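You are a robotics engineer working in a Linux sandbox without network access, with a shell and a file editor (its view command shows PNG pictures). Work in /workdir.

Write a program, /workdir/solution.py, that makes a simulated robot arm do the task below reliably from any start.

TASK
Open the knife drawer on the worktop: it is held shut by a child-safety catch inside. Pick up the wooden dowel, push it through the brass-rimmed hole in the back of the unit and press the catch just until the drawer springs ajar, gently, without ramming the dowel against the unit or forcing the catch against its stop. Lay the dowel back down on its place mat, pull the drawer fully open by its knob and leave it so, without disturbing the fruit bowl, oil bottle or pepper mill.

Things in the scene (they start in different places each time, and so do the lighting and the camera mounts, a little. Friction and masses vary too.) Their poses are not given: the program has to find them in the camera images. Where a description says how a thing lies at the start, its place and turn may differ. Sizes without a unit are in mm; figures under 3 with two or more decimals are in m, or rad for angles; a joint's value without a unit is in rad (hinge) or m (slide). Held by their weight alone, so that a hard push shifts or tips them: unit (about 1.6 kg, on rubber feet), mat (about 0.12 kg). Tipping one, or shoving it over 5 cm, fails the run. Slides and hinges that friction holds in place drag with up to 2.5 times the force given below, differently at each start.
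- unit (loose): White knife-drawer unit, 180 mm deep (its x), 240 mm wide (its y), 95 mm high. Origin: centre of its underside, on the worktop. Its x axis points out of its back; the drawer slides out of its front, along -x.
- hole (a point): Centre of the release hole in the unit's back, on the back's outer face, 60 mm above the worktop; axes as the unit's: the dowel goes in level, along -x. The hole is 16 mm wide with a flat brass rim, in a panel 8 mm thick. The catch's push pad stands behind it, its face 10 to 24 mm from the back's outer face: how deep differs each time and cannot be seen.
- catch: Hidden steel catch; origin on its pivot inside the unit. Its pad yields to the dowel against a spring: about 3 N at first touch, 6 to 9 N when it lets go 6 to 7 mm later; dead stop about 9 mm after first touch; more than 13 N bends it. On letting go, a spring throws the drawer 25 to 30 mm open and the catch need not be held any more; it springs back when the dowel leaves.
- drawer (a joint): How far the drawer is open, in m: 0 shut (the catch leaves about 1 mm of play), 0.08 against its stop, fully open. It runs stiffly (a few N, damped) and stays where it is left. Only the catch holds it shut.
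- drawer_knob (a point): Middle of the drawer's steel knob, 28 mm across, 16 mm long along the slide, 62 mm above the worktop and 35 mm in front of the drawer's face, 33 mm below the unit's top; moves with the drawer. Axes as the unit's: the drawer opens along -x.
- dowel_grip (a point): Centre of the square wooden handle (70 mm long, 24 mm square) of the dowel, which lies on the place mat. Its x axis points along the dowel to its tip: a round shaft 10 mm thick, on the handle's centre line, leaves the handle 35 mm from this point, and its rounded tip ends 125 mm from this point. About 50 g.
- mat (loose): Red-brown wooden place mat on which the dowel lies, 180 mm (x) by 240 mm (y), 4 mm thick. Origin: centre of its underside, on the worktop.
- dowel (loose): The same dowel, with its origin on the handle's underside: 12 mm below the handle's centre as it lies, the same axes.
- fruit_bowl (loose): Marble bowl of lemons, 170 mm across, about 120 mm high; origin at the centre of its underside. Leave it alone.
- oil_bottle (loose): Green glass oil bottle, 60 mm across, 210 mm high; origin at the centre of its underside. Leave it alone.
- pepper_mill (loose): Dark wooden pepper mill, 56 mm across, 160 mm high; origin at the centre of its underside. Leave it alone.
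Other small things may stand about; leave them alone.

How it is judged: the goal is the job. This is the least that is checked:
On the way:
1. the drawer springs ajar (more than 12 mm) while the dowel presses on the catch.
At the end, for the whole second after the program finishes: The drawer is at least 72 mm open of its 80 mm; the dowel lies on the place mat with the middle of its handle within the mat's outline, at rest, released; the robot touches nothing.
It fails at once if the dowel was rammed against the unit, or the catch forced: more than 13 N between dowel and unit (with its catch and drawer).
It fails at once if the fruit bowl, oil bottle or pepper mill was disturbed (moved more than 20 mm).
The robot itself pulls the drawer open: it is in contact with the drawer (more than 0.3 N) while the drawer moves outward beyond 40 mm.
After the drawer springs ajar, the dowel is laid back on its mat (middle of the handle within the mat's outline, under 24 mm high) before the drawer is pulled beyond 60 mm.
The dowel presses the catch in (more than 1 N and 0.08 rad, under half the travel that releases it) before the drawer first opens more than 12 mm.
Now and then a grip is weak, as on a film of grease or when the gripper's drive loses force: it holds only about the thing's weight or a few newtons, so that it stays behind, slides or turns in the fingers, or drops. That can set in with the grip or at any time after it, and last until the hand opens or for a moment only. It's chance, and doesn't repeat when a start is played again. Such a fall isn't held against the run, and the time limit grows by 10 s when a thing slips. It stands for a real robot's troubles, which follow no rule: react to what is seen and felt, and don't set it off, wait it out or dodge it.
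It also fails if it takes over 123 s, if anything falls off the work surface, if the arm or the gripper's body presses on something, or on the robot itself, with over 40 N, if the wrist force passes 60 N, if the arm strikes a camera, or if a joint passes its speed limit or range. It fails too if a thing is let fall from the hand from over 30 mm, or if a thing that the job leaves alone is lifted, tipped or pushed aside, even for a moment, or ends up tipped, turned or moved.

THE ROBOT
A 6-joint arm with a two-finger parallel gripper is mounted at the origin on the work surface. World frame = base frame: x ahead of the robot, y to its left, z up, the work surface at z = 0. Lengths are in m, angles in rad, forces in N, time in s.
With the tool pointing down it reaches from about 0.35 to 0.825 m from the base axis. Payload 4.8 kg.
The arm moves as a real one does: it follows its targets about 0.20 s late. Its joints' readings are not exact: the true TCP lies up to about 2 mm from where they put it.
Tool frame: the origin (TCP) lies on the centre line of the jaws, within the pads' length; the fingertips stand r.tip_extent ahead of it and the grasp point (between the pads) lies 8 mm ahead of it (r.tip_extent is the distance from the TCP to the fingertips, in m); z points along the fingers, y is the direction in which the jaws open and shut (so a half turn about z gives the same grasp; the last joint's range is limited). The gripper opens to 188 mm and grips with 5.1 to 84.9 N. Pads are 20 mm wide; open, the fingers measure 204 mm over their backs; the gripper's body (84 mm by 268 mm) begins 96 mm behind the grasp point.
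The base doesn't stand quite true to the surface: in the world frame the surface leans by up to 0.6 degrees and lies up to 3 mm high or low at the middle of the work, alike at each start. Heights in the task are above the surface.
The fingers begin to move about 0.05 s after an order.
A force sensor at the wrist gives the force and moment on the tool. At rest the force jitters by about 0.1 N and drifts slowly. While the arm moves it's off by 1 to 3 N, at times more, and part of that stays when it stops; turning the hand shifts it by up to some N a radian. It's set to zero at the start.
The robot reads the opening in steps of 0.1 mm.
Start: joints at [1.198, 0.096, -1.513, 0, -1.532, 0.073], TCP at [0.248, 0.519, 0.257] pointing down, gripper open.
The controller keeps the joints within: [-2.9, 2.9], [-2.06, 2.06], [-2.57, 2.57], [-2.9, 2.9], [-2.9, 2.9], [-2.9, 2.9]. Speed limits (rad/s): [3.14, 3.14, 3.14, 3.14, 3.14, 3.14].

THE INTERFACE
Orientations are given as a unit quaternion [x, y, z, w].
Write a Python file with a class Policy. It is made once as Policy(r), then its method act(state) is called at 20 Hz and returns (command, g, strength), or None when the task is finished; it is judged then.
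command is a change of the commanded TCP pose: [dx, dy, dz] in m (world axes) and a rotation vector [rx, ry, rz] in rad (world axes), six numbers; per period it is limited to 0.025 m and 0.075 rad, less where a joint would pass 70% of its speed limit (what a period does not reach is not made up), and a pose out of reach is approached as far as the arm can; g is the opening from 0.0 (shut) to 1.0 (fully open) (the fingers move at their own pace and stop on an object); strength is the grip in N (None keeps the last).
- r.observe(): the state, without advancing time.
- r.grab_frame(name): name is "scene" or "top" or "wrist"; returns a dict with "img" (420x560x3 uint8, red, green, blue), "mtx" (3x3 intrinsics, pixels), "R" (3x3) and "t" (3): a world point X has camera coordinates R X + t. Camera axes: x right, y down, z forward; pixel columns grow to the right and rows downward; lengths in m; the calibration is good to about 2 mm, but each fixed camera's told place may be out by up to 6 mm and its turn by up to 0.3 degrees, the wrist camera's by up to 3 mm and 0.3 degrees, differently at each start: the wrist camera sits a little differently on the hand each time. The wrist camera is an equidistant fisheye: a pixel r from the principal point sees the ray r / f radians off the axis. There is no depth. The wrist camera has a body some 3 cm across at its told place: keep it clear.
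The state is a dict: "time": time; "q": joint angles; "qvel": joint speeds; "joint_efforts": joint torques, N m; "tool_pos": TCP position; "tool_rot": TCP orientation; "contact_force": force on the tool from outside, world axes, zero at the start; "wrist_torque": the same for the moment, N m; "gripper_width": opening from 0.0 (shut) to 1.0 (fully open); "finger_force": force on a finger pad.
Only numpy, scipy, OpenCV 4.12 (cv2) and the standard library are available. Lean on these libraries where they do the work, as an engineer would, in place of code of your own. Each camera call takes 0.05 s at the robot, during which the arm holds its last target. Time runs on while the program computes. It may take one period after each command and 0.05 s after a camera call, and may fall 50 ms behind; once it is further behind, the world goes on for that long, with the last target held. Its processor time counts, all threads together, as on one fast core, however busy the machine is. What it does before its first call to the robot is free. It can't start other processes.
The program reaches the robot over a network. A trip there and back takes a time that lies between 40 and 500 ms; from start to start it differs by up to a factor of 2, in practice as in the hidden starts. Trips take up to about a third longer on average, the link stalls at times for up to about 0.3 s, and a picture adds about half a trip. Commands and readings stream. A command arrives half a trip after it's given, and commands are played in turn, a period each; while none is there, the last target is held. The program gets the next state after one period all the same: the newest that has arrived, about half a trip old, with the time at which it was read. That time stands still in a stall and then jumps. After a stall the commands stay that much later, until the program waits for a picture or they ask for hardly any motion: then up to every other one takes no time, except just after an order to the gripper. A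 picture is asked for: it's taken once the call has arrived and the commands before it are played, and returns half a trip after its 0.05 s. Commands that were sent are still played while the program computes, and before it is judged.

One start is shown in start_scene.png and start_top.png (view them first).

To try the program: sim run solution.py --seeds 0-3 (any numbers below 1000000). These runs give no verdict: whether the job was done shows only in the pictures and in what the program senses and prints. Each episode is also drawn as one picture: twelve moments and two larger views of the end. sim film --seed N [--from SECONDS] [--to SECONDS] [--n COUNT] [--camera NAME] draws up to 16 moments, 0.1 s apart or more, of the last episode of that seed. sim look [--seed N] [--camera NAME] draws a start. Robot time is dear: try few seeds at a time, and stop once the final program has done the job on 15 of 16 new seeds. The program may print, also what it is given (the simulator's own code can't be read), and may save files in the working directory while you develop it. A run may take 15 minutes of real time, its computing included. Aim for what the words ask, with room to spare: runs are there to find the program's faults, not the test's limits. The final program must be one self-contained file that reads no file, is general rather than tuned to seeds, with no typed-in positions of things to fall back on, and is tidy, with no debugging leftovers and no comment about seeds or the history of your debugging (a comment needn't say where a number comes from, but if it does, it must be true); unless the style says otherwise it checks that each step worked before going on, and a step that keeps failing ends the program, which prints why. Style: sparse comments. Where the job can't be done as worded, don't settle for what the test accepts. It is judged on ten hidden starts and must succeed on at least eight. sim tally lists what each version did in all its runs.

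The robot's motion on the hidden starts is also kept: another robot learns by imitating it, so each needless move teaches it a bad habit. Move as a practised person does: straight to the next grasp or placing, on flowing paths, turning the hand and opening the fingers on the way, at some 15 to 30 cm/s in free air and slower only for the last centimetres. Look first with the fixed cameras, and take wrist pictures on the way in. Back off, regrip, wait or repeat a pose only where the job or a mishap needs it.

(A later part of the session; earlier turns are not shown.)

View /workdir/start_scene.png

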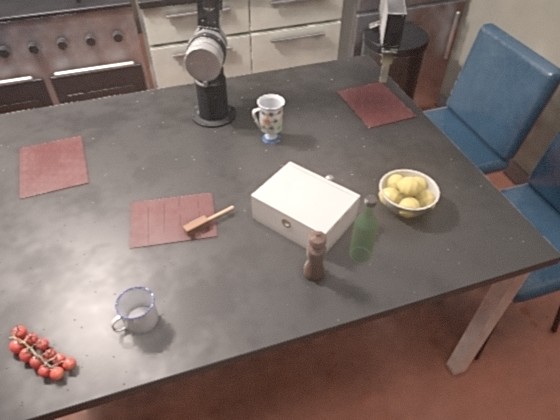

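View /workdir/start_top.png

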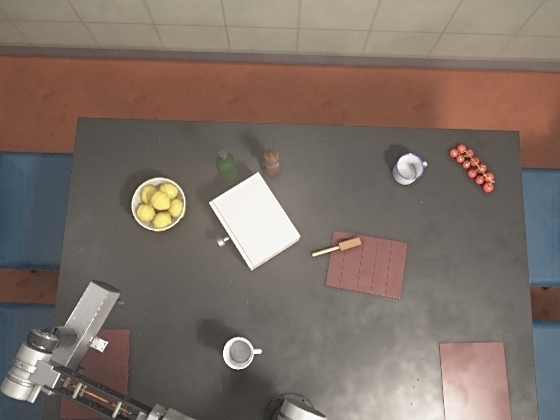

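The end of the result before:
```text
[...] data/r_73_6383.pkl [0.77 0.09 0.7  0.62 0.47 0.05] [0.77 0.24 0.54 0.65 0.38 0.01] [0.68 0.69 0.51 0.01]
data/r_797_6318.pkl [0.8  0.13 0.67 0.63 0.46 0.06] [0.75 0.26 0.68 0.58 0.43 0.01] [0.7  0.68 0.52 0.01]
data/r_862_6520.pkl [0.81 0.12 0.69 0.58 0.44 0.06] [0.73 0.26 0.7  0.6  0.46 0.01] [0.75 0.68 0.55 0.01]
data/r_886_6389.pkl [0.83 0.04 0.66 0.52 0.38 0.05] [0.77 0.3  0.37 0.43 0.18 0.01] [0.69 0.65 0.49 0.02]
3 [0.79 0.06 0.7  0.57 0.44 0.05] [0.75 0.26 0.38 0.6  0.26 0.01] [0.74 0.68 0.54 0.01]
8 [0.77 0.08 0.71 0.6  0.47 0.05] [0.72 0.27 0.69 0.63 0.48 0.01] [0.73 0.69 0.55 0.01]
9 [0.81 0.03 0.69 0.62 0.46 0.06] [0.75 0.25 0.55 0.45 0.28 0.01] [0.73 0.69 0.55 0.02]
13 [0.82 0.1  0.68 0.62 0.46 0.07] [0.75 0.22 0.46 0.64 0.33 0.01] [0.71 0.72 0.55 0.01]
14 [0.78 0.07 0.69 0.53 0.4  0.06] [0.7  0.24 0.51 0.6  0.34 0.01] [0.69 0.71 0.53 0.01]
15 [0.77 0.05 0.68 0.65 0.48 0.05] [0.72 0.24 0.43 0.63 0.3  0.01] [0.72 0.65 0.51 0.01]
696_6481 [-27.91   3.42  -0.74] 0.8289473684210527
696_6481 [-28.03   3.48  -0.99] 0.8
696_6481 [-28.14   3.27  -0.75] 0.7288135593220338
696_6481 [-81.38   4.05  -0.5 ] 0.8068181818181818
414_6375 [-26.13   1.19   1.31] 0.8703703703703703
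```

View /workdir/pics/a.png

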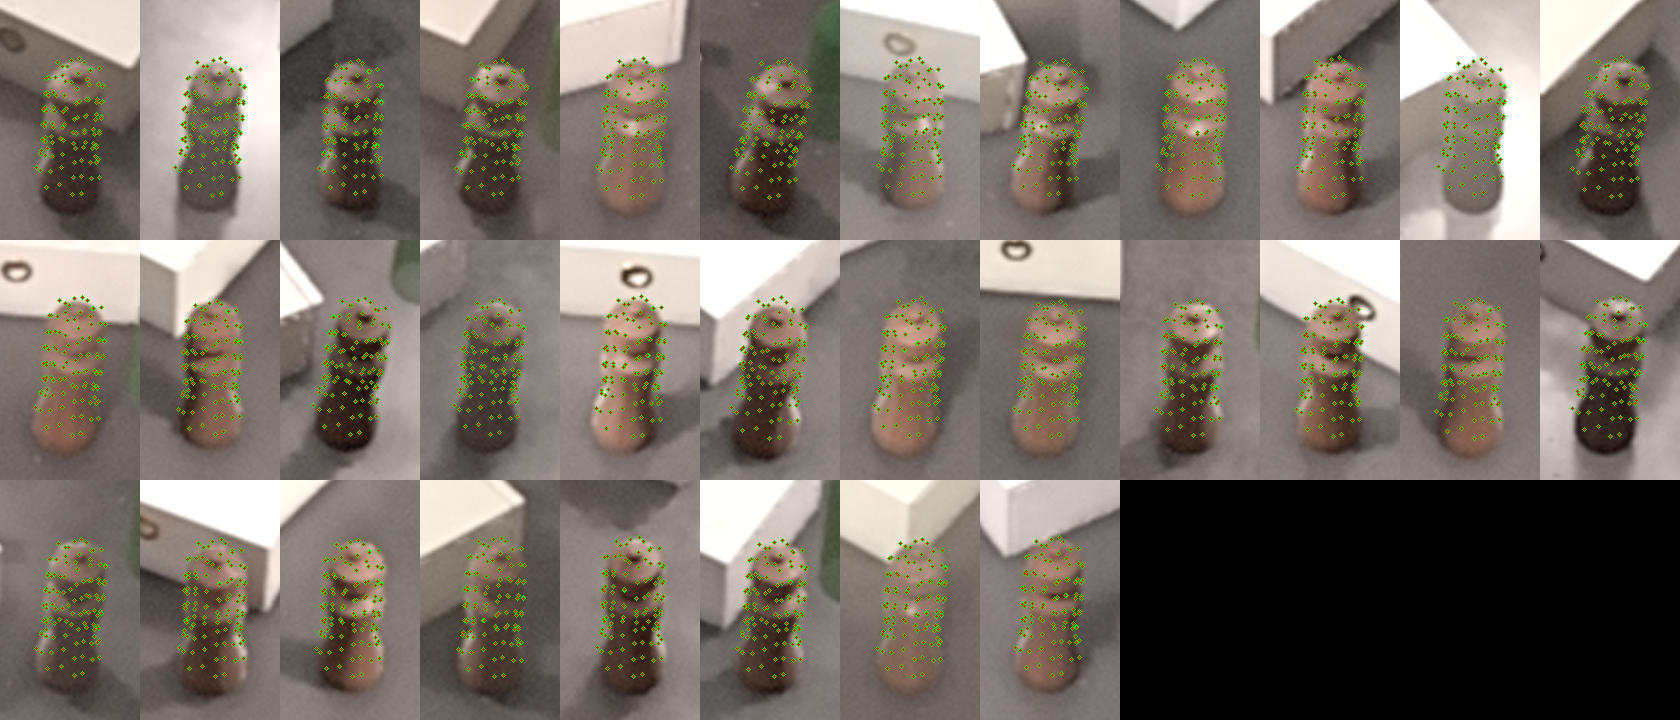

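```bash
cd /workdir && cat solution.py
```

```bash
cd /workdir && cat devtail.py; echo ------; cat fault.py; sim tally | tail -40
```

```text
"""Release the knife drawer's catch with the dowel, lay the dowel back, pull the drawer open.

A pose is [x, y, z, yaw, pitch, roll]. The hand's frame has its origin at the TCP, x towards
the wrist camera's side and z from the fingers up to the wrist.
"""
import itertools

import cv2
import numpy as np
from scipy.interpolate import BSpline
from scipy.spatial.transform import Rotation

cv2.setNumThreads(1)
X, Y, Z = np.eye(3)

DT = 0.05
START_TCP = (0.248, 0.519, 0.257)
FULL_OPENING = 0.188
SHOULDER_OFFSET, SHOULDER_HEIGHT, UPPER_ARM, FOREARM, WRIST_TO_TCP = 0.042, 0.234, 0.386, 0.537, 0.341
WRIST_LIMIT = 2.87
LAST_WRIST_ROW = 292
SPEED, TURN_RATE, ACCELERATION = 0.28, 1.3, 0.6
GRIP, READY_OPENING, RELEASE_OPENING = 35.0, 0.052, 0.039

UNIT_HALF_DEPTH, UNIT_HALF_WIDTH, UNIT_HEIGHT = 0.09, 0.12, 0.095
HOLE_HEIGHT, HOLE_LENGTH, RIM_RADIUS = 0.06, 0.008, 0.016
PAD_DEPTHS, PRESS_TRAVELS, PRESS_LIMIT = (0.010, 0.024), (0.0066, 0.0078, 0.0084), 9.5
KNOB = np.array([-0.125, 0.0, 0.062])
DRAWER_TRAVEL, DRAWER_PLAY, DRAWER_PANEL = 0.08, 0.001, 0.012
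AJAR, FULLY_OPEN = 0.027, 0.0775
HANDLE_HALF_LENGTH, HANDLE_HALF_WIDTH, SHAFT_RADIUS, TIP = 0.035, 0.012, 0.005, 0.125
MAT_HALF_SIZE, MAT_HEIGHT = np.array([0.09, 0.12]), 0.004
BOWL_RADIUS, BOWL_RIM_HEIGHT = 0.085, 0.082
GRASP_ON_DOWEL = np.array([0.014, 0.0, 0.012])
BACKED_OFF = np.array([0.0, 0.0, 0.035, 0.0, 0.0, 0.0])
WORK_AREA = (0.2, -0.7), (0.92, 0.65)


class Mishap(Exception):
    """A step went wrong and may be tried again."""


class GiveUp(Exception):
    """The job cannot be finished."""


# Geometry

def heading(yaw):
    return np.array([np.cos(yaw), np.sin(yaw), 0.0])


def wrap(angle):
    return (angle + np.pi) % (2 * np.pi) - np.pi


def level(position, yaw):
    return np.r_[position, yaw, 0.0, 0.0]


def shifted(pose, offset):
    return pose + np.r_[offset, 0.0, 0.0, 0.0]


def rotation(pose):
    return Rotation.from_euler("ZYX", pose[..., 3:6])


def to_world(pose, points):
    return pose[:3] + np.asarray(points) @ rotation(pose).as_matrix().T


def to_local(pose, points):
    return (points - pose[:3]) @ rotation(pose).as_matrix()


def compose(a, b):
    return np.r_[to_world(a, b[:3]), (rotation(a) * rotation(b)).as_euler("ZYX")]


def inverse(pose):
    return np.r_[to_local(pose, np.zeros(3)), rotation(pose).inv().as_euler("ZYX")]


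def base_angle(position):
    x, y = position[..., 0], position[..., 1]
    return np.arctan2(y, x) + np.arcsin(SHOULDER_OFFSET / np.hypot(x, y))


def last_joint(pose):
    _, y, z = rotation(pose).as_matrix().T
    wrist = pose[:3] + WRIST_TO_TCP * z
    ahead = heading(base_angle(wrist))
    out, up = wrist @ ahead, wrist[2] - SHOULDER_HEIGHT
    reach = np.hypot(out, up)
    slope = np.arctan2(up, out) - np.arccos(min((reach ** 2 + FOREARM ** 2 - UPPER_ARM ** 2) / (2 * reach * FOREARM), 1))
    hinge = np.cross(z, np.cos(slope) * ahead + np.sin(slope) * Z)
    return np.arctan2(np.cross(y, hinge) @ z, y @ hinge)


def unwrapped(pose):
    """The same hand pose, with its yaw counted the way the last joint turns."""
    base = base_angle(pose)
    return np.r_[pose[:3], base + wrap(pose[3] - base), pose[4:]]


def within_wrist_range(pose):
    """The nearest pose of the upright hand that the last joint allows."""
    base = base_angle(pose)
    return np.r_[pose[:3], base + np.clip(wrap(pose[3] - base), -WRIST_LIMIT, WRIST_LIMIT), pose[4:]]


def curve(poses, count):
    degree = min(3, len(poses) - 1)
    knots = np.r_[np.zeros(degree), np.linspace(0, 1, len(poses) - degree + 1), np.ones(degree)]
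    return BSpline(knots, np.array(poses), degree)(np.linspace(0, 1, count))


def trajectory(poses, speed, end_speed, slow_length):
    """One pose per period along the rounded path; the last slow_length is run at end_speed."""
    path = curve(poses, 400)
    if not path[:, 5].round(2).any():
        path[:, 3] = np.clip(path[:, 3], base_angle(path) - WRIST_LIMIT, base_angle(path) + WRIST_LIMIT)
    step = np.diff(path, axis=0)
    ds = 1e-9 + np.maximum(np.linalg.norm(step[:, :3], axis=1),
                           np.linalg.norm(step[:, 3:], axis=1) * SPEED / TURN_RATE)
    done = np.r_[0, np.cumsum(ds)]
    left = done[-1] - done
    v = np.minimum(speed, 1e-3 + np.sqrt(2 * ACCELERATION * np.minimum(done, left)))
    v = np.minimum(v, np.sqrt(end_speed ** 2 + 2 * ACCELERATION * np.maximum(left - slow_length, 0)))
    t = np.r_[0, np.cumsum(2 * ds / (v[1:] + v[:-1]))]
    ticks = np.linspace(0, t[-1], int(t[-1] / DT) + 2)[1:]
    return np.column_stack([np.interp(ticks, t, column) for column in path.T])


# Clearance

def standing_points(foot, heights, radii):
    z = np.linspace(0.03, heights[-1], 14)
    ring = np.array([heading(a) for a in np.arange(0, 2 * np.pi, 0.012 / max(radii))])
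    return (foot + np.interp(z, heights, radii)[:, None, None] * ring + z[:, None, None] * Z).reshape(-1, 3)


def unit_points(unit, opening):
    front = -UNIT_HALF_DEPTH - opening
    x, y = np.meshgrid(np.linspace(front, UNIT_HALF_DEPTH, 12), np.linspace(-1, 1, 17) * UNIT_HALF_WIDTH)
    return to_world(unit, np.c_[x.ravel(), y.ravel(), np.full(x.size, UNIT_HEIGHT)])


def clearance(poses, points, jaws, with_dowel=False):
    """Least distance from the points to the hand, in any of the poses."""
    half = jaws / 2
    boxes = [((0, 0, 0.138), (0.042, 0.134, 0.05)),
             ((0, 0, 0.082), (0.02, half + 0.05, 0.006)),
             ((0, 0, 0.06), (0.012, half + 0.015, 0.028)),
             ((0, 0, 0.008), (0.011, half + 0.009, 0.027)),
             ((0.066, 0.019, 0.183), (0.02, 0.02, 0.02))]
    if with_dowel:
        boxes.append(((0.031, 0, -0.012), (0.08, 0.012, 0.012)))
    poses = np.atleast_2d(poses)
    local = (points - poses[:, None, :3]) @ rotation(poses).as_matrix()
    gaps = (np.maximum(np.abs(local - centre) - size, 0) for centre, size in boxes)
    return np.sqrt(min(np.einsum("ijk,ijk->ij", gap, gap).min() for gap in gaps))


def least_tilt(first, second, weights, room_with, place):
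    """The smallest pair of angles that leaves the hand enough room, else the best compromise."""
    best, best_merit = None, -np.inf
    for cost, tilt in sorted((np.linalg.norm(np.multiply(tilt, weights)), tilt)
                             for tilt in itertools.product(np.radians(first), np.radians(second))):
        if best_merit >= 1 - cost:
            break
        room = min(room_with(tilt), 1)
        if room > 0.25 and room - cost > best_merit:
            best, best_merit = tilt, room - cost
    if best is None:
        raise GiveUp(f"there is no room for the hand {place}")
    return best


# Pictures

class View:
    def __init__(self, frame, fisheye):
        self.img = frame["img"].astype(np.float32)
        self.K, self.R, self.t = (np.array(frame[key], float) for key in ("mtx", "R", "t"))
        self.fisheye = fisheye
        self.eye = -self.R.T @ self.t
        self.pose = np.r_[self.eye, Rotation.from_matrix(self.R.T).as_euler("ZYX")]
        self.corner = np.array([self.img.shape[1] - 3, LAST_WRIST_ROW if fisheye else self.img.shape[0] - 3])

    def project(self, points):
        c = points @ self.R.T + self.t
        if self.fisheye:
            rho = np.hypot(c[..., :1], c[..., 1:2]) + 1e-12
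            xy = c[..., :2] * np.arctan2(rho, c[..., 2:]) / rho
        else:
            xy = c[..., :2] / c[..., 2:]
        return xy * np.diag(self.K)[:2] + self.K[:2, 2]

    def recentre(self, error):
        """Correct the calibration, given how far off it puts things."""
        self.t = self.t + self.R @ error

    def sample(self, image, points):
        return cv2.remap(image, self.project(points).astype(np.float32), None, cv2.INTER_LINEAR)


def ground_grid(low, high, step, height):
    x, y = np.meshgrid(np.arange(low[0], high[0], step), np.arange(low[1], high[1], step))
    return np.dstack([x, y, np.full_like(x, height)])


def whiteness(img):
    return np.ascontiguousarray(img[..., 2])


def woodiness(img):
    """Green over blue; clipped pixels have lost their colour and take their neighbours'."""
    wood = img[..., 1] - img[..., 2]
    sound = ((img[..., 1] < 254) & (img[..., 2] > 1)).astype(np.float32)
    weight = cv2.GaussianBlur(sound, (5, 5), 0.8)
    return np.where((sound == 0) & (weight > 0.3), cv2.GaussianBlur(wood * sound, (5, 5), 0.8) / (weight + 1e-6), wood)


def redness(img):
    return img[..., 0] - img[..., 1]


def greenness(img):
    r, g, b = cv2.split(img)
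    return np.clip((g - np.maximum(r, b)) / 8, 0, 1)


def brownness(img):
    r, g, b = cv2.split(img)
    return np.clip((r - g) / (0.07 * r + 1) - 0.7, 0, 1) * ((g - b > 0.035 * r) & (r - g < 0.5 * r) & (r < 200))


def yellowness(img):
    r, g, b = cv2.split(img)
    return ((g - b > 40) & (r - g < 35) & (r > g - 10)).astype(np.float32)


def blobs(mask, min_area):
    """Contour, centre, length, width and direction of each blob's bounding rectangle."""
    for contour in cv2.findContours(mask, cv2.RETR_EXTERNAL, cv2.CHAIN_APPROX_NONE)[0]:
        if cv2.contourArea(contour) >= min_area:
            centre, (length, width), degrees = cv2.minAreaRect(contour)
            if length < width:
                length, width, degrees = width, length, degrees + 90
            yield contour, np.array(centre), length, width, np.radians(degrees)


# Outlines: points and tangents, with the brighter side to the left as the camera sees them

def line(a, b, count):
    a, b = np.array(a, float), np.array(b, float)
    return np.linspace(a, b, count), np.tile((b - a) / np.linalg.norm(b - a), (count, 1))


def arc(centre, u, v, radius, angles):
    cos, sin = np.cos(angles)[:, None], np.sin(angles)[:, None]
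    return centre + radius * (cos * u + sin * v), cos * v - sin * u


def joined(parts):
    return tuple(np.vstack(arrays) for arrays in zip(*parts))


def placed(outline, pose):
    matrix = rotation(pose).as_matrix()
    return pose[:3] + outline[0] @ matrix.T, outline[1] @ matrix.T


def rounded(parts, eye, radius):
    points, tangents = joined(parts)
    outward = np.cross(tangents, eye - points)
    return points + radius * outward / np.linalg.norm(outward, axis=1, keepdims=True), tangents


def dowel_outline(view, pose, held):
    """Silhouette in the dowel's frame, without the handle's often shaded front; if held, of the shaft alone."""
    eye, bevel = to_local(pose, view.eye), 0.002
    ball = (TIP - SHAFT_RADIUS) * X
    side = np.cross(eye - ball, X)
    ahead = np.cross(side, eye - ball)
    parts = [arc(ball, ahead / np.linalg.norm(ahead), side / np.linalg.norm(side), SHAFT_RADIUS,
                 np.linspace(-1.1, 1.1, 13)),
             rounded([line(0.042 * X, 0.117 * X, 16), line(0.117 * X, 0.042 * X, 16)], eye, SHAFT_RADIUS)]
    if not held:
        a, b = HANDLE_HALF_LENGTH - bevel, HANDLE_HALF_WIDTH - bevel
        butt, left, right = np.where([eye[0] < -a, eye[1] > b, eye[1] < -b], -b, b)
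        parts.append(rounded([line([-0.03, -b, right], [0.03, -b, right], 10),
                              line([0.03, b, left], [-0.03, b, left], 10),
                              line([-a, 0.009, butt], [-a, -0.009, butt], 13)], eye, bevel))
    return joined(parts)


def rectangle_sides(half_x, half_y, z):
    corners = np.array([[1, -1, 1], [1, 1, 1], [-1, 1, 1], [-1, -1, 1], [1, -1, 1]]) * [half_x, half_y, z]
    return [line(0.9 * a + 0.1 * b, 0.1 * a + 0.9 * b, 20) for a, b in zip(corners, corners[1:])]


def unit_top_outline(view, pose):
    """The top's edges that show against the worktop."""
    eye, sides = to_local(pose, view.eye), rectangle_sides(UNIT_HALF_DEPTH, UNIT_HALF_WIDTH, UNIT_HEIGHT)
    return joined([(points, tangents) for points, tangents in sides
                   if np.cross(tangents[0], eye - points[0])[2] > -0.02])


def drawer_outline(view, pose):
    """The front panel, in the frame that is the unit's while the drawer is shut."""
    x, w, h = -UNIT_HALF_DEPTH, UNIT_HALF_WIDTH, UNIT_HEIGHT
    back, face_shows = x + DRAWER_PANEL, to_local(pose, view.eye)[0] < x
    z = 0 if face_shows else h
    parts = [line([x, w - 0.01, z], [x, 0.01 - w, z], 30), line([back, 0.01 - w, h], [back, w - 0.01, h], 30),
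             line([back - 0.002, w, h], [x + 0.002, w, h], 8), line([x + 0.002, -w, h], [back - 0.002, -w, h], 8)]
    if face_shows:
        parts += [line([x, w, h - 0.004], [x, w, 0.01], 16), line([x, -w, 0.01], [x, -w, h - 0.004], 16)]
    return joined(parts)


def unit_back_outline():
    x, w, h = UNIT_HALF_DEPTH, UNIT_HALF_WIDTH, UNIT_HEIGHT
    hole = np.array([x + 0.0007, 0, HOLE_HEIGHT])
    circle = np.linspace(0, 2 * np.pi, 32, endpoint=False)
    return joined([line([x, 0.004 - w, h], [x, w - 0.004, h], 40),
                   line([x - 0.001, w, h], [x - 0.015, w, h], 14), line([x - 0.015, -w, h], [x - 0.001, -w, h], 14),
                   line([x, -w, h - 0.004], [x, -w, 0.01], 12), line([x, w, 0.01], [x, w, h - 0.004], 12),
                   line([x, 0.02 - w, 0.002], [x, w - 0.02, 0.002], 16),
                   arc(hole, Z, Y, RIM_RADIUS, circle), arc(hole, Y, Z, 0.008, circle[::2])])


def image_normals(view, points, tangents):
    pixels = view.project(points)
    along = view.project(points + 1e-4 * tangents) - pixels
    return pixels, along[:, ::-1] * [1, -1] / np.linalg.norm(along, axis=1, keepdims=True)


def edge_scores(view, feature, outline, shifts):
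    """How well the outline matches the picture's edges after each shift, from -1 to 1."""
    normals = image_normals(view, *outline)[1]
    pixels = view.project(outline[0] + shifts[:, None])
    smooth = cv2.GaussianBlur(feature, (0, 0), 1.0)
    bright, dark = (cv2.remap(smooth, (pixels + side * normals).astype(np.float32), None, cv2.INTER_LINEAR,
                              borderMode=cv2.BORDER_REPLICATE) for side in (1.5, -1.5))
    return np.tanh((bright - dark) / 25).mean(1)


def slide_outline(view, feature, outline, pose, span):
    shifts = ground_grid((-span, -span), (span + 1e-4, span + 1e-4), 0.002, 0.0).reshape(-1, 3)
    return shifted(pose, shifts[edge_scores(view, feature, placed(outline, pose), shifts).argmax()])


def nearest_edges(feature, pixels, normals, reach):
    offsets = np.arange(-reach - 1, reach + 1.01, 0.25)
    grid = (pixels[:, None] + offsets[:, None] * normals[:, None]).astype(np.float32)
    profile = cv2.remap(feature, grid, None, cv2.INTER_CUBIC, borderMode=cv2.BORDER_REPLICATE)
    rise, offsets = profile[:, 8:] - profile[:, :-8], offsets[4:-4]
    best = (rise * np.exp(-0.5 * (offsets / reach) ** 2)).argmax(1)[:, None]
    peak = np.take_along_axis(rise, best, 1)
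    weights = np.maximum(rise - 0.6 * peak, 0) * (np.abs(offsets - offsets[best]) <= 1.5) + 1e-9
    return pixels + (weights @ offsets / weights.sum(1))[:, None] * normals, peak[:, 0]


def fit_outline(view, feature, outline, guess, spread):
    """Robust fit of a pose to edges, spread being the guess's uncertainty. Also gives the share of edges matched."""
    spread, u = np.array(spread), np.zeros(6)
    reaches = [6] * 3 + [3] * 4 + [2] * 4
< truncated lines 371-678 >
....5 * wanted
        for extra in np.arange(0, 0.2, 0.03):
            a, b = shifted(start, (rise + extra) * Z), shifted(goal, (fall + extra) * Z)
            a[2] = max(a[2], b[2])
            path = [(start + a) / 2, a, (a + b) / 2, b, goal]
            room = self.room(curve([start, *path], 40)[1:], self.opening, self.jaws)
            if room > best_room:
                best, best_room = path, room
            if room > wanted:
                break
        if best is None:
            raise GiveUp("there is no free path for the hand")
        yield from self.move(*best, **pace)

    # The job

    def run(self):
        try:
            yield from self.attempt(self.survey, 3)
            yield from self.attempt(self.use_dowel, 5, self.recover_dowel)
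            yield from self.attempt(self.open_drawer, 4)
            print("done: the drawer is open and the dowel is on its mat")
        except GiveUp as reason:
            print(f"giving up: {reason}")

    def attempt(self, step, tries, recover=None):
        for count in range(tries):
            try:
                if count and recover:
                    yield from recover()
                return (yield from step())
            except Mishap as mishap:
                print(f"{self.state['time']:.1f} s, {step.__name__}: {mishap}")
        raise GiveUp(f"{step.__name__} failed {tries} times")

    def survey(self):
        views = top, scene = self.look("top"), self.look("scene")
        self.unit = find_unit(top)
        self.dowel = find_dowel(top, self.unit)
        if self.dowel is None:
            raise Mishap("the dowel is not in sight")
        self.mat = find_mat(top, self.dowel)
        self.gauges = {"top": DrawerGauge(top, self.unit), "scene": DrawerGauge(scene, self.unit)}
        scene.recentre(unit_offset(scene, self.unit))
        bottle = find_standing(views, self.dowel, greenness, (0.01, 0.05, 0.09, 0.13), 0.03, "oil bottle")
        mill = find_standing(views, self.dowel, brownness, (0.01, 0.055, 0.1, 0.145), 0.028, "pepper mill")
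        bowl = fit_bowl(top, find_standing(views, self.dowel, yellowness, (0.07, 0.09), 0.07, "fruit bowl"))
        # Kept in the unit's frame, so that they gain from every closer look at the unit.
        self.fragile = to_local(self.unit, np.vstack([
            standing_points(bottle, (0.135, 0.165, 0.21), (0.033, 0.018, 0.018)),
            standing_points(mill, (0.03, 0.06, 0.1, 0.15, 0.16), (0.028, 0.023, 0.025, 0.023, 0.012)),
            standing_points(bowl, (0.03, 0.07, 0.085, 0.12), (0.07, BOWL_RADIUS, BOWL_RADIUS, 0.05))]))
        self.hole_tilt = least_tilt(range(-20, 21, 4), range(-40, 41, 5), (1.2, 0.3), self.room_at_hole,
                                    "behind the hole")
        self.knob_tilt = least_tilt(range(0, -31, -5), range(-30, 31, 10), (0.3, 0.3), self.room_at_knob,
                                    "at the knob")
        yield self.target

    def room_at_hole(self, tilt):
        in_hand = level(-GRASP_ON_DOWEL, 0.0)
        stroke = [self.aim(depth, tilt, in_hand) for depth in (-0.022, 0.0, 0.017, 0.034)]
        return self.working_room([self.viewpoint(tilt, in_hand), *stroke], 0.0, 0.0)

    def room_at_knob(self, tilt):
        return min(self.working_room([self.knob_grasp(self.unit, pull, tilt)], pull, jaws)
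                   for pull, jaws in ((AJAR, READY_OPENING), (0.055, RELEASE_OPENING), (DRAWER_TRAVEL, RELEASE_OPENING)))

    def use_dowel(self):
        if self.opening and self.dowel_lies_flat() and self.mat_margin(self.dowel[:3]) > 0.015:
            return
        yield from self.pick_dowel()
        if not self.opening:
            if not self.dowel_lies_flat() or abs(self.in_hand[4]) > 0.1:
                yield from self.lay_down(tilted=True)
                yield from self.pick_dowel()
            yield from self.release_catch()
        yield from self.lay_down(tilted=is_propped(self.dowel))

    def recover_dowel(self):
        pressed = self.way_out is not None
        if self.in_hand is not None and self.holding():
            yield from self.lay_down(tilted=True)
        else:
            yield from self.seek_dowel()
        if pressed and not self.opening and self.read_drawer("scene", "top"):
            self.opening = AJAR

    def seek_dowel(self):
        self.jaws, self.in_hand, self.way_out = 0.08, None, None
        above = np.r_[self.target[:2], max(self.target[2], 0.15), self.target[3], 0.0, 0.0]
        aside = compose(level(np.zeros(3), -np.sign(above[1] + 0.25) * 0.45), above)
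        for pose in (above, within_wrist_range(shifted(aside, 0.1 * Z))):
            yield from self.move(np.r_[self.target[:2], pose[2], self.target[3:]], pose)
            for camera in ("wrist", "top", "scene"):
                dowel = find_dowel(self.look(camera), self.unit)
                if dowel is not None:
                    self.dowel = dowel
                    return
        raise GiveUp("the dowel cannot be found")

    def dowel_grasp(self, pitch):
        return within_wrist_range(np.r_[to_world(self.dowel, GRASP_ON_DOWEL), self.dowel[3], pitch, 0.0])

    def pick_dowel(self):
        self.jaws = READY_OPENING
        pitch, _ = least_tilt(range(0, -31, -10), [0], (0.3, 0.3),
                              lambda tilt: self.room(self.dowel_grasp(tilt[0]), self.opening, self.jaws), "at the dowel")
        hover = shifted(self.dowel_grasp(pitch), 0.07 * Z - 0.012 * heading(self.dowel[3]))
        if np.linalg.norm((hover - self.target)[:2]) < 0.06:
            yield from self.move(np.r_[self.target[:2], hover[2], self.target[3:]], hover)
        else:
            yield from self.travel(hover, 0.0, 0.04)
        dowel, score = fit_lying_dowel(self.look("wrist"), self.dowel, [0.01, 0.01, 0.005, 0.1, 0, 0], 0.02)
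        if score < 0.55:
            raise Mishap("the dowel is not where it was seen")
        if not self.measured_up_close:
            correction = dowel[:3] - self.dowel[:3]
            self.unit, self.mat = shifted(self.unit, correction), shifted(self.mat, correction)
            self.measured_up_close = True
        self.dowel = dowel
        grasp = self.dowel_grasp(pitch)
        yield from self.move(shifted(grasp, 0.03 * Z), grasp, end_speed=0.06)
        if abs(wrap(dowel[3] - grasp[3])) > 0.025 and self.dowel_lies_flat() and not self.opening:
            yield from self.turn_dowel_into_range()
            yield from self.move(self.dowel_grasp(pitch))
        yield from self.grip_dowel()
        if is_propped(dowel):
            self.way_out = shifted(self.target, -0.045 * rotation(dowel).apply(X))

    def turn_dowel_into_range(self):
        """The last joint cannot face a dowel that points at the base: take it askew, turn it a little, let go."""
        askew = wrap(self.dowel[3] - self.target[3])
        turn = np.r_[0, 0, 0, -askew - 0.1 * np.sign(askew), 0, 0]
        yield from self.set_jaws(0.0)
        yield from self.move(shifted(self.target + turn / 2, 0.004 * Z), self.target + turn)
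        yield from self.set_jaws(READY_OPENING)
        view = self.look("wrist")
        centre = self.target[:3] - GRASP_ON_DOWEL[2] * Z
        fits = []
        for yaw in self.target[3] + np.arange(-0.3, 0.31, 0.1):
            guess = level(np.r_[(centre - GRASP_ON_DOWEL[0] * heading(yaw))[:2], self.dowel[2]], yaw)
            fits.append(fit_shaft(view, guess, 0.004))
        self.dowel, score = max(fits, key=lambda fit: fit[1])
        if score < 0.6:
            raise Mishap("the turned dowel does not show clearly")

    def grip_dowel(self):
        view = yield from self.grip()
        hand = self.hand()
        dowel, score = fit_shaft(view, self.dowel, 0.008)
        self.hand_in_camera = compose(inverse(view.pose), hand)
        self.in_hand = compose(inverse(hand), dowel)
        if not is_propped(dowel):
            if score < 0.6:
                raise Mishap("the dowel does not show between the fingers")
            # The jaws centre the handle, so any sideways offset seen is the camera's.
            self.side_error = to_world(self.in_hand, GRASP_ON_DOWEL)[1]

    def check_no_slip(self, view):
        hand = compose(view.pose, self.hand_in_camera)
        dowel, score = fit_shaft(view, compose(hand, self.in_hand), 0.0)
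        in_hand = compose(inverse(hand), dowel)
        moved = np.abs(to_local(self.in_hand, to_world(in_hand, TIP * X)) - TIP * X)
        if not self.grip_is_firm() or score < 0.75 or moved[0] > 0.0006 or moved[1] > 0.003:
            raise Mishap("the dowel has slipped")
        self.in_hand = in_hand

    def aim(self, depth, tilt, in_hand):
        """Hand pose with the level dowel's tip this deep in the hole; tilt is its skew to the hole and its roll."""
        skew, roll = tilt
        middle = np.array([UNIT_HALF_DEPTH - HOLE_LENGTH / 2, 0, HOLE_HEIGHT])
        dowel = np.r_[middle + (TIP + HOLE_LENGTH / 2 - depth) * heading(skew), np.pi + skew, 0, roll]
        return unwrapped(compose(compose(self.unit, dowel), inverse(in_hand)))

    def viewpoint(self, tilt, in_hand):
        return shifted(self.aim(-0.026, tilt, in_hand), (0.02 + 0.15 * abs(tilt[0])) * Z)

    def release_catch(self):
        def aim(depth):
            return self.aim(depth, self.hole_tilt, self.in_hand)

        yield from self.travel(self.viewpoint(self.hole_tilt, self.in_hand), 0.09, 0.04, watch=self.check_hold)
        view = self.look("wrist")
        self.check_no_slip(view)
        white, outline = whiteness(view.img), unit_back_outline()
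        guess = slide_outline(view, white, outline, self.unit, 0.014)
        unit, score = fit_outline(view, white, outline, guess, [0.01, 0.01, 0.005, 0.05, 0.004, 0.004])
        if score < 0.55:
            raise Mishap("the hole does not show clearly")
        self.unit = unit
        yield from self.move(aim(-0.022), aim(-0.014), speed=0.08, watch=self.check_hold)
        self.way_out, entry, axis = aim(-0.018), aim(0.0), (aim(0.01) - aim(0.0))[:3] / 0.01
        touch, zero = yield from self.feel_for_pad(entry, axis)
        for travel in PRESS_TRAVELS:
            yield from self.ease_to(entry, axis, touch + travel / np.cos(self.hole_tilt[0]), zero + PRESS_LIMIT)
            self.check_hold()
            if self.read_drawer("top", "scene"):
                self.opening = AJAR
                return
        raise Mishap("the catch did not let go")

    def feel_for_pad(self, entry, axis):
        """Feed the dowel in, never ordering much more than has been felt to be free."""
        sent = free = (self.target[:3] - entry[:3]) @ axis
        unloaded = []
        for _ in range(round(12 / DT)):
            self.check_hold()
            reached, force = self.along(entry, axis)
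            if reached < -0.002 or not unloaded:
                unloaded.append(force)
            zero = np.median(unloaded[-12:])
            if reached > PAD_DEPTHS[0] - 0.003:
                if force > zero + 1.6:
                    return free, zero
            elif reached > -0.006 and force > zero + 2.5:
                yield shifted(entry, (reached - 0.003) * axis)
                raise Mishap("the dowel met the rim")
            free = max(free, reached)
            if free > PAD_DEPTHS[1] + 0.004:
                break
            sent = min(sent + 0.009 * DT, free + 0.0065)
            yield shifted(entry, sent * axis)
        raise Mishap("the catch was not felt")

    def lay_down(self, tilted):
        """Put the dowel on the middle of the mat; one that may be tilted is lowered slowly, to level as it lands."""
        if self.way_out is not None:
            yield from self.move(self.way_out, speed=0.05)
            self.way_out = None
        yaw = self.target[3]
        self.dowel = level(self.mat[:3] + HANDLE_HALF_WIDTH * Z - 0.03 * heading(yaw), yaw)
        goal = within_wrist_range(level(to_world(self.dowel, -self.in_hand[:3]), yaw))
        rise = min(0.05, 0.25 * np.linalg.norm((goal - self.target)[:2]))
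        yield from self.travel(goal, rise, 0.07, end_speed=0.04, slow_length=0.04 if tilted else 0.012,
                               watch=lambda: self.check_hold() or self.force()[2] > 12)
        self.in_hand = None
        yield from self.set_jaws(READY_OPENING)
        self.dowel, score = fit_shaft(self.look("wrist"), self.dowel, 0.012)
        if score < 0.6:
            raise Mishap("the dowel does not lie where it was put")

    def knob_grasp(self, drawer, pull, tilt):
        knob = compose(drawer, np.r_[KNOB - pull * X, np.pi, tilt])
        return unwrapped(compose(knob, level([0, -self.side_error, 0.009], 0.0)))

    def knob_hover(self):
        grasp = self.knob_grasp(self.unit, self.opening - 0.008, self.knob_tilt)
        return shifted(compose(grasp, BACKED_OFF), 0.035 * Z)

    def see_drawer(self):
        guess = compose(self.unit, level(-self.opening * X, 0.0))
        view = self.look("wrist")
        white, outline = whiteness(view.img), drawer_outline(view, guess)
        guess = slide_outline(view, white, outline, guess, 0.008)
        drawer, score = fit_outline(view, white, outline, guess, [0.004, 0.004, 0.001, 0.005, 0, 0])
        if score < 0.45:
            self.opening = min(self.read_drawer("scene", "top") or self.opening, DRAWER_TRAVEL)
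            raise Mishap("the drawer's front is not where it should be")
        self.opening = -to_local(self.unit, drawer[:3])[0]
        return drawer

    def open_drawer(self):
        self.jaws = READY_OPENING if self.opening < 0.04 else RELEASE_OPENING
        hover = self.knob_hover()
        if np.linalg.norm((hover - self.target)[:2]) < 0.07:
            yield from self.move(np.r_[self.target[:2], hover[2:]], hover)
        else:
            yield from self.travel(hover, 0.1, 0.02)
        drawer = self.see_drawer()
        if self.opening > FULLY_OPEN:
            return
        grasp = self.knob_grasp(drawer, 0.0, self.knob_tilt)
        yield from self.move(compose(grasp, BACKED_OFF), grasp, end_speed=0.06)
        yield from self.grip()
        axis = -rotation(drawer).apply(X)
        yield from self.giving_way(self.pull(axis, DRAWER_TRAVEL - self.opening), axis, self.force())
        self.jaws, self.opening = RELEASE_OPENING, DRAWER_TRAVEL
        yield from self.pause(0.2)
        yield from self.move(compose(self.target, BACKED_OFF), self.knob_hover())
        self.see_drawer()
        if self.opening < FULLY_OPEN:
            raise Mishap(f"the drawer is only {1000 * self.opening:.0f} mm open")

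    def pull(self, axis, distance):
        # Start from where the closing jaws have drawn the hand, so as not to bear on the unit.
        origin = np.r_[self.hand()[:3], self.target[3:]]
        yield from self.move(origin, shifted(origin, distance * axis), speed=0.05, end_speed=0.025,
                             slow_length=0.008, watch=lambda: not self.holding())
        drag = self.along(origin, axis)[1]
        yield from self.ease_to(origin, axis, distance, drag + 3)
```

```text

import pickle as _pk, hashlib as _hl, sys as _sys, time as _tm
np.set_printoptions(precision=4,suppress=True,linewidth=200)
_P=Policy
def _where(g):
    n=[]
    while g is not None and getattr(g,'gi_frame',None) is not None:
        n.append(g.gi_code.co_name); g=g.gi_yieldfrom
    return '/'.join(n[2:])
class Policy(_P):
    def __init__(s,r):
        super().__init__(r); s._log=[]; s._fr=[]
    def look(s,c):
        f=s.robot.grab_frame(c); s.state=s.robot.observe()
        s._fr.append((_sys._getframe(1).f_code.co_name,c,f,s.state,s._vars()))
        return View(f,c=='wrist')
    def _vars(s): return {k:v for k,v in s.__dict__.items() if k[0]!='_' and isinstance(v,(np.ndarray,float,int,bool,tuple,type(None)))}
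    def act(s,st):
        try: out=super().act(st)
        except Exception:
            import traceback; print(traceback.format_exc()); out=None
        s._log.append((_where(s.steps),s.target,s.jaws,st))
        if out is None:
            n='%d_%d'%(s._fr[0][2]['t'][0]*1e4%1e4,s._fr[0][2]['t'][1]*1e4%1e4)
            _pk.dump((s._log,s._fr,dict(s._vars(),fits=_FITS)),open(f'/workdir/data/r_{n}.pkl','wb')); print('LOG',n); _summary(s._log,s); print(' '.join('%s:%.2f'%(a[:9],q) for a,x,q in _FITS if a not in('turn_dowel_into_range',)))
        return out

_fo=fit_outline
def fit_outline(*a,**k):
    x,q=_fo(*a,**k); f=_sys._getframe(1)
    if f.f_code.co_name.startswith('fit_'): f=f.f_back
    _FITS.append((f.f_code.co_name,x,q)); return x,q
_FITS=[]
_rd=DrawerGauge.read
def _r(s,v):
    o=_rd(s,v); print('  gauge',o); return o
DrawerGauge.read=_r
_tl=_P.check_no_slip
def _t(s,v):
    hand = compose(v.pose, s.hand_in_camera); x,q=fit_shaft(v, compose(hand, s.in_hand), 0.0); _FITS.pop()
    print('  tip',((to_local(s.in_hand,to_world(compose(inverse(hand),x),TIP*X))-TIP*X)*1000).round(2),'in hand',(s.in_hand[:4]*1000).round(1)); return _tl(s,v)
_P.check_no_slip=_t
_lt=least_tilt
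def least_tilt(a,b,w,f,p):
    o=_lt(a,b,w,f,p)
    if any(o): print('  tilt',p,np.degrees(o),round(f(o),2))
    return o
def _summary(log,s):
    import itertools
    R=rotation(s.unit).as_matrix(); out=[]
    for key in ('feel_for_pad','release_catch/ease_to','lay_down','giving_way'):
        L=[l for l in log if key in l[0]]
        if L:
            F=np.array([l[3]['contact_force'] for l in L])@R; out.append('%s %s'%(key[-7:],F[np.abs(F).argmax(0),[0,1,2]].round(1)))
    L=[l for l in log if 'release_catch/ease_to' in l[0]]
    if L:
        t=to_local(s.unit,L[0][3]['tool_pos'])[0]; i=max(k for k,l in enumerate(log) if 'release_catch/ease_to' in l[0])
        out.append('touch %.1f press %.1f'%(1000*(0.201-t),1000*(t-min(to_local(s.unit,l[3]['tool_pos'])[0] for l in log[i-5:i+15]))))
    L=[l for l in log if 'open_drawer' in l[0] and 'travel' not in l[0]]
    print('  ',' | '.join(out),'| open %.1f'%(1000*s.opening),'| q6 %.2f'%max(abs(l[3]['q'][5]) for l in log),'| room %.0f'%(1000*min(clearance(_h(l[3]),to_world(s.unit,s.fragile),l[3]['gripper_width']*.188,l[2]==0 and 'dowel' in l[0]) for l in log[::4])))

def _h(st):
    p=_P(None); p.state=st; return p.hand()
------

_Q=Policy
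class Policy(_Q):
    """Development only: opens or slackens the fingers once, at a chosen step."""
    _n=0; _done=False
    def act(s,st):
        out=super().act(st)
        if out is None: return out
        key,after,kind=FAULT; w=s._log[-1][0]
        if s._n or key in w: s._n+=1
        c,g,f=out
        if kind=='drop' and after<s._n<=after+6: g=0.25
        if kind=='ease' and after<s._n<=after+3: g=0.0246/0.188
        if kind=='off' and after<s._n<=after+14: g=0.25
        if kind=='miss' and s._n==1: s.in_hand=shifted(s.in_hand,np.zeros(3))
        return c,g,f
versions 1-1: 16 runs
version 2, ex1.py: 2 runs, on seeds 12-13; peak wrist force 5 N, highest fall 0 mm, largest shift of a thing to be left alone 0 mm
version 3, dev.py: 2 runs, on seeds 2,5; peak wrist force 6 N, highest fall 0 mm, largest shift of a thing to be left alone 0 mm
version 4, dev.py: 2 runs, on seeds 5,10; peak wrist force 9 N, highest fall 0 mm, largest shift of a thing to be left alone 0 mm
version 5, dev.py: 4 runs, on seeds 2,6-7,12; peak wrist force 30 N, highest fall 20 mm, largest shift of a thing to be left alone 0 mm
version 6, dev.py: 6 runs, on seeds 0-1,4,7,11-12; peak wrist force 10 N, highest fall 0 mm, largest shift of a thing to be left alone 0 mm
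version 7, dev.py: 8 runs, on seeds 20-27; peak wrist force 10 N, highest fall 0 mm, largest shift of a thing to be left alone 0 mm
version 8, dev.py: 5 runs, on seeds 22,124,148,184,214; peak wrist force 9 N, highest fall 1 mm, largest shift of a thing to be left alone 0 mm
version 9, dev.py: 1 runs, on seeds 124; peak wrist force 12 N, highest fall 0 mm, largest shift of a thing to be left alone 0 mm
version 10, f_carry.py: 1 runs, on seeds 30; peak wrist force 6 N, highest fall 74 mm, largest shift of a thing to be left alone 0 mm
version 11, f_hole.py: 1 runs, on seeds 31; peak wrist force 8 N, highest fall 19 mm, largest shift of a thing to be left alone 0 mm
version 12, f_knob.py: 1 runs, on seeds 32; peak wrist force 9 N, highest fall 0 mm, largest shift of a thing to be left alone 0 mm
version 13, f_back.py: 1 runs, on seeds 33; peak wrist force 0 N, highest fall 0 mm, largest shift of a thing to be left alone 0 mm
The program as it stands hasn't run.
```

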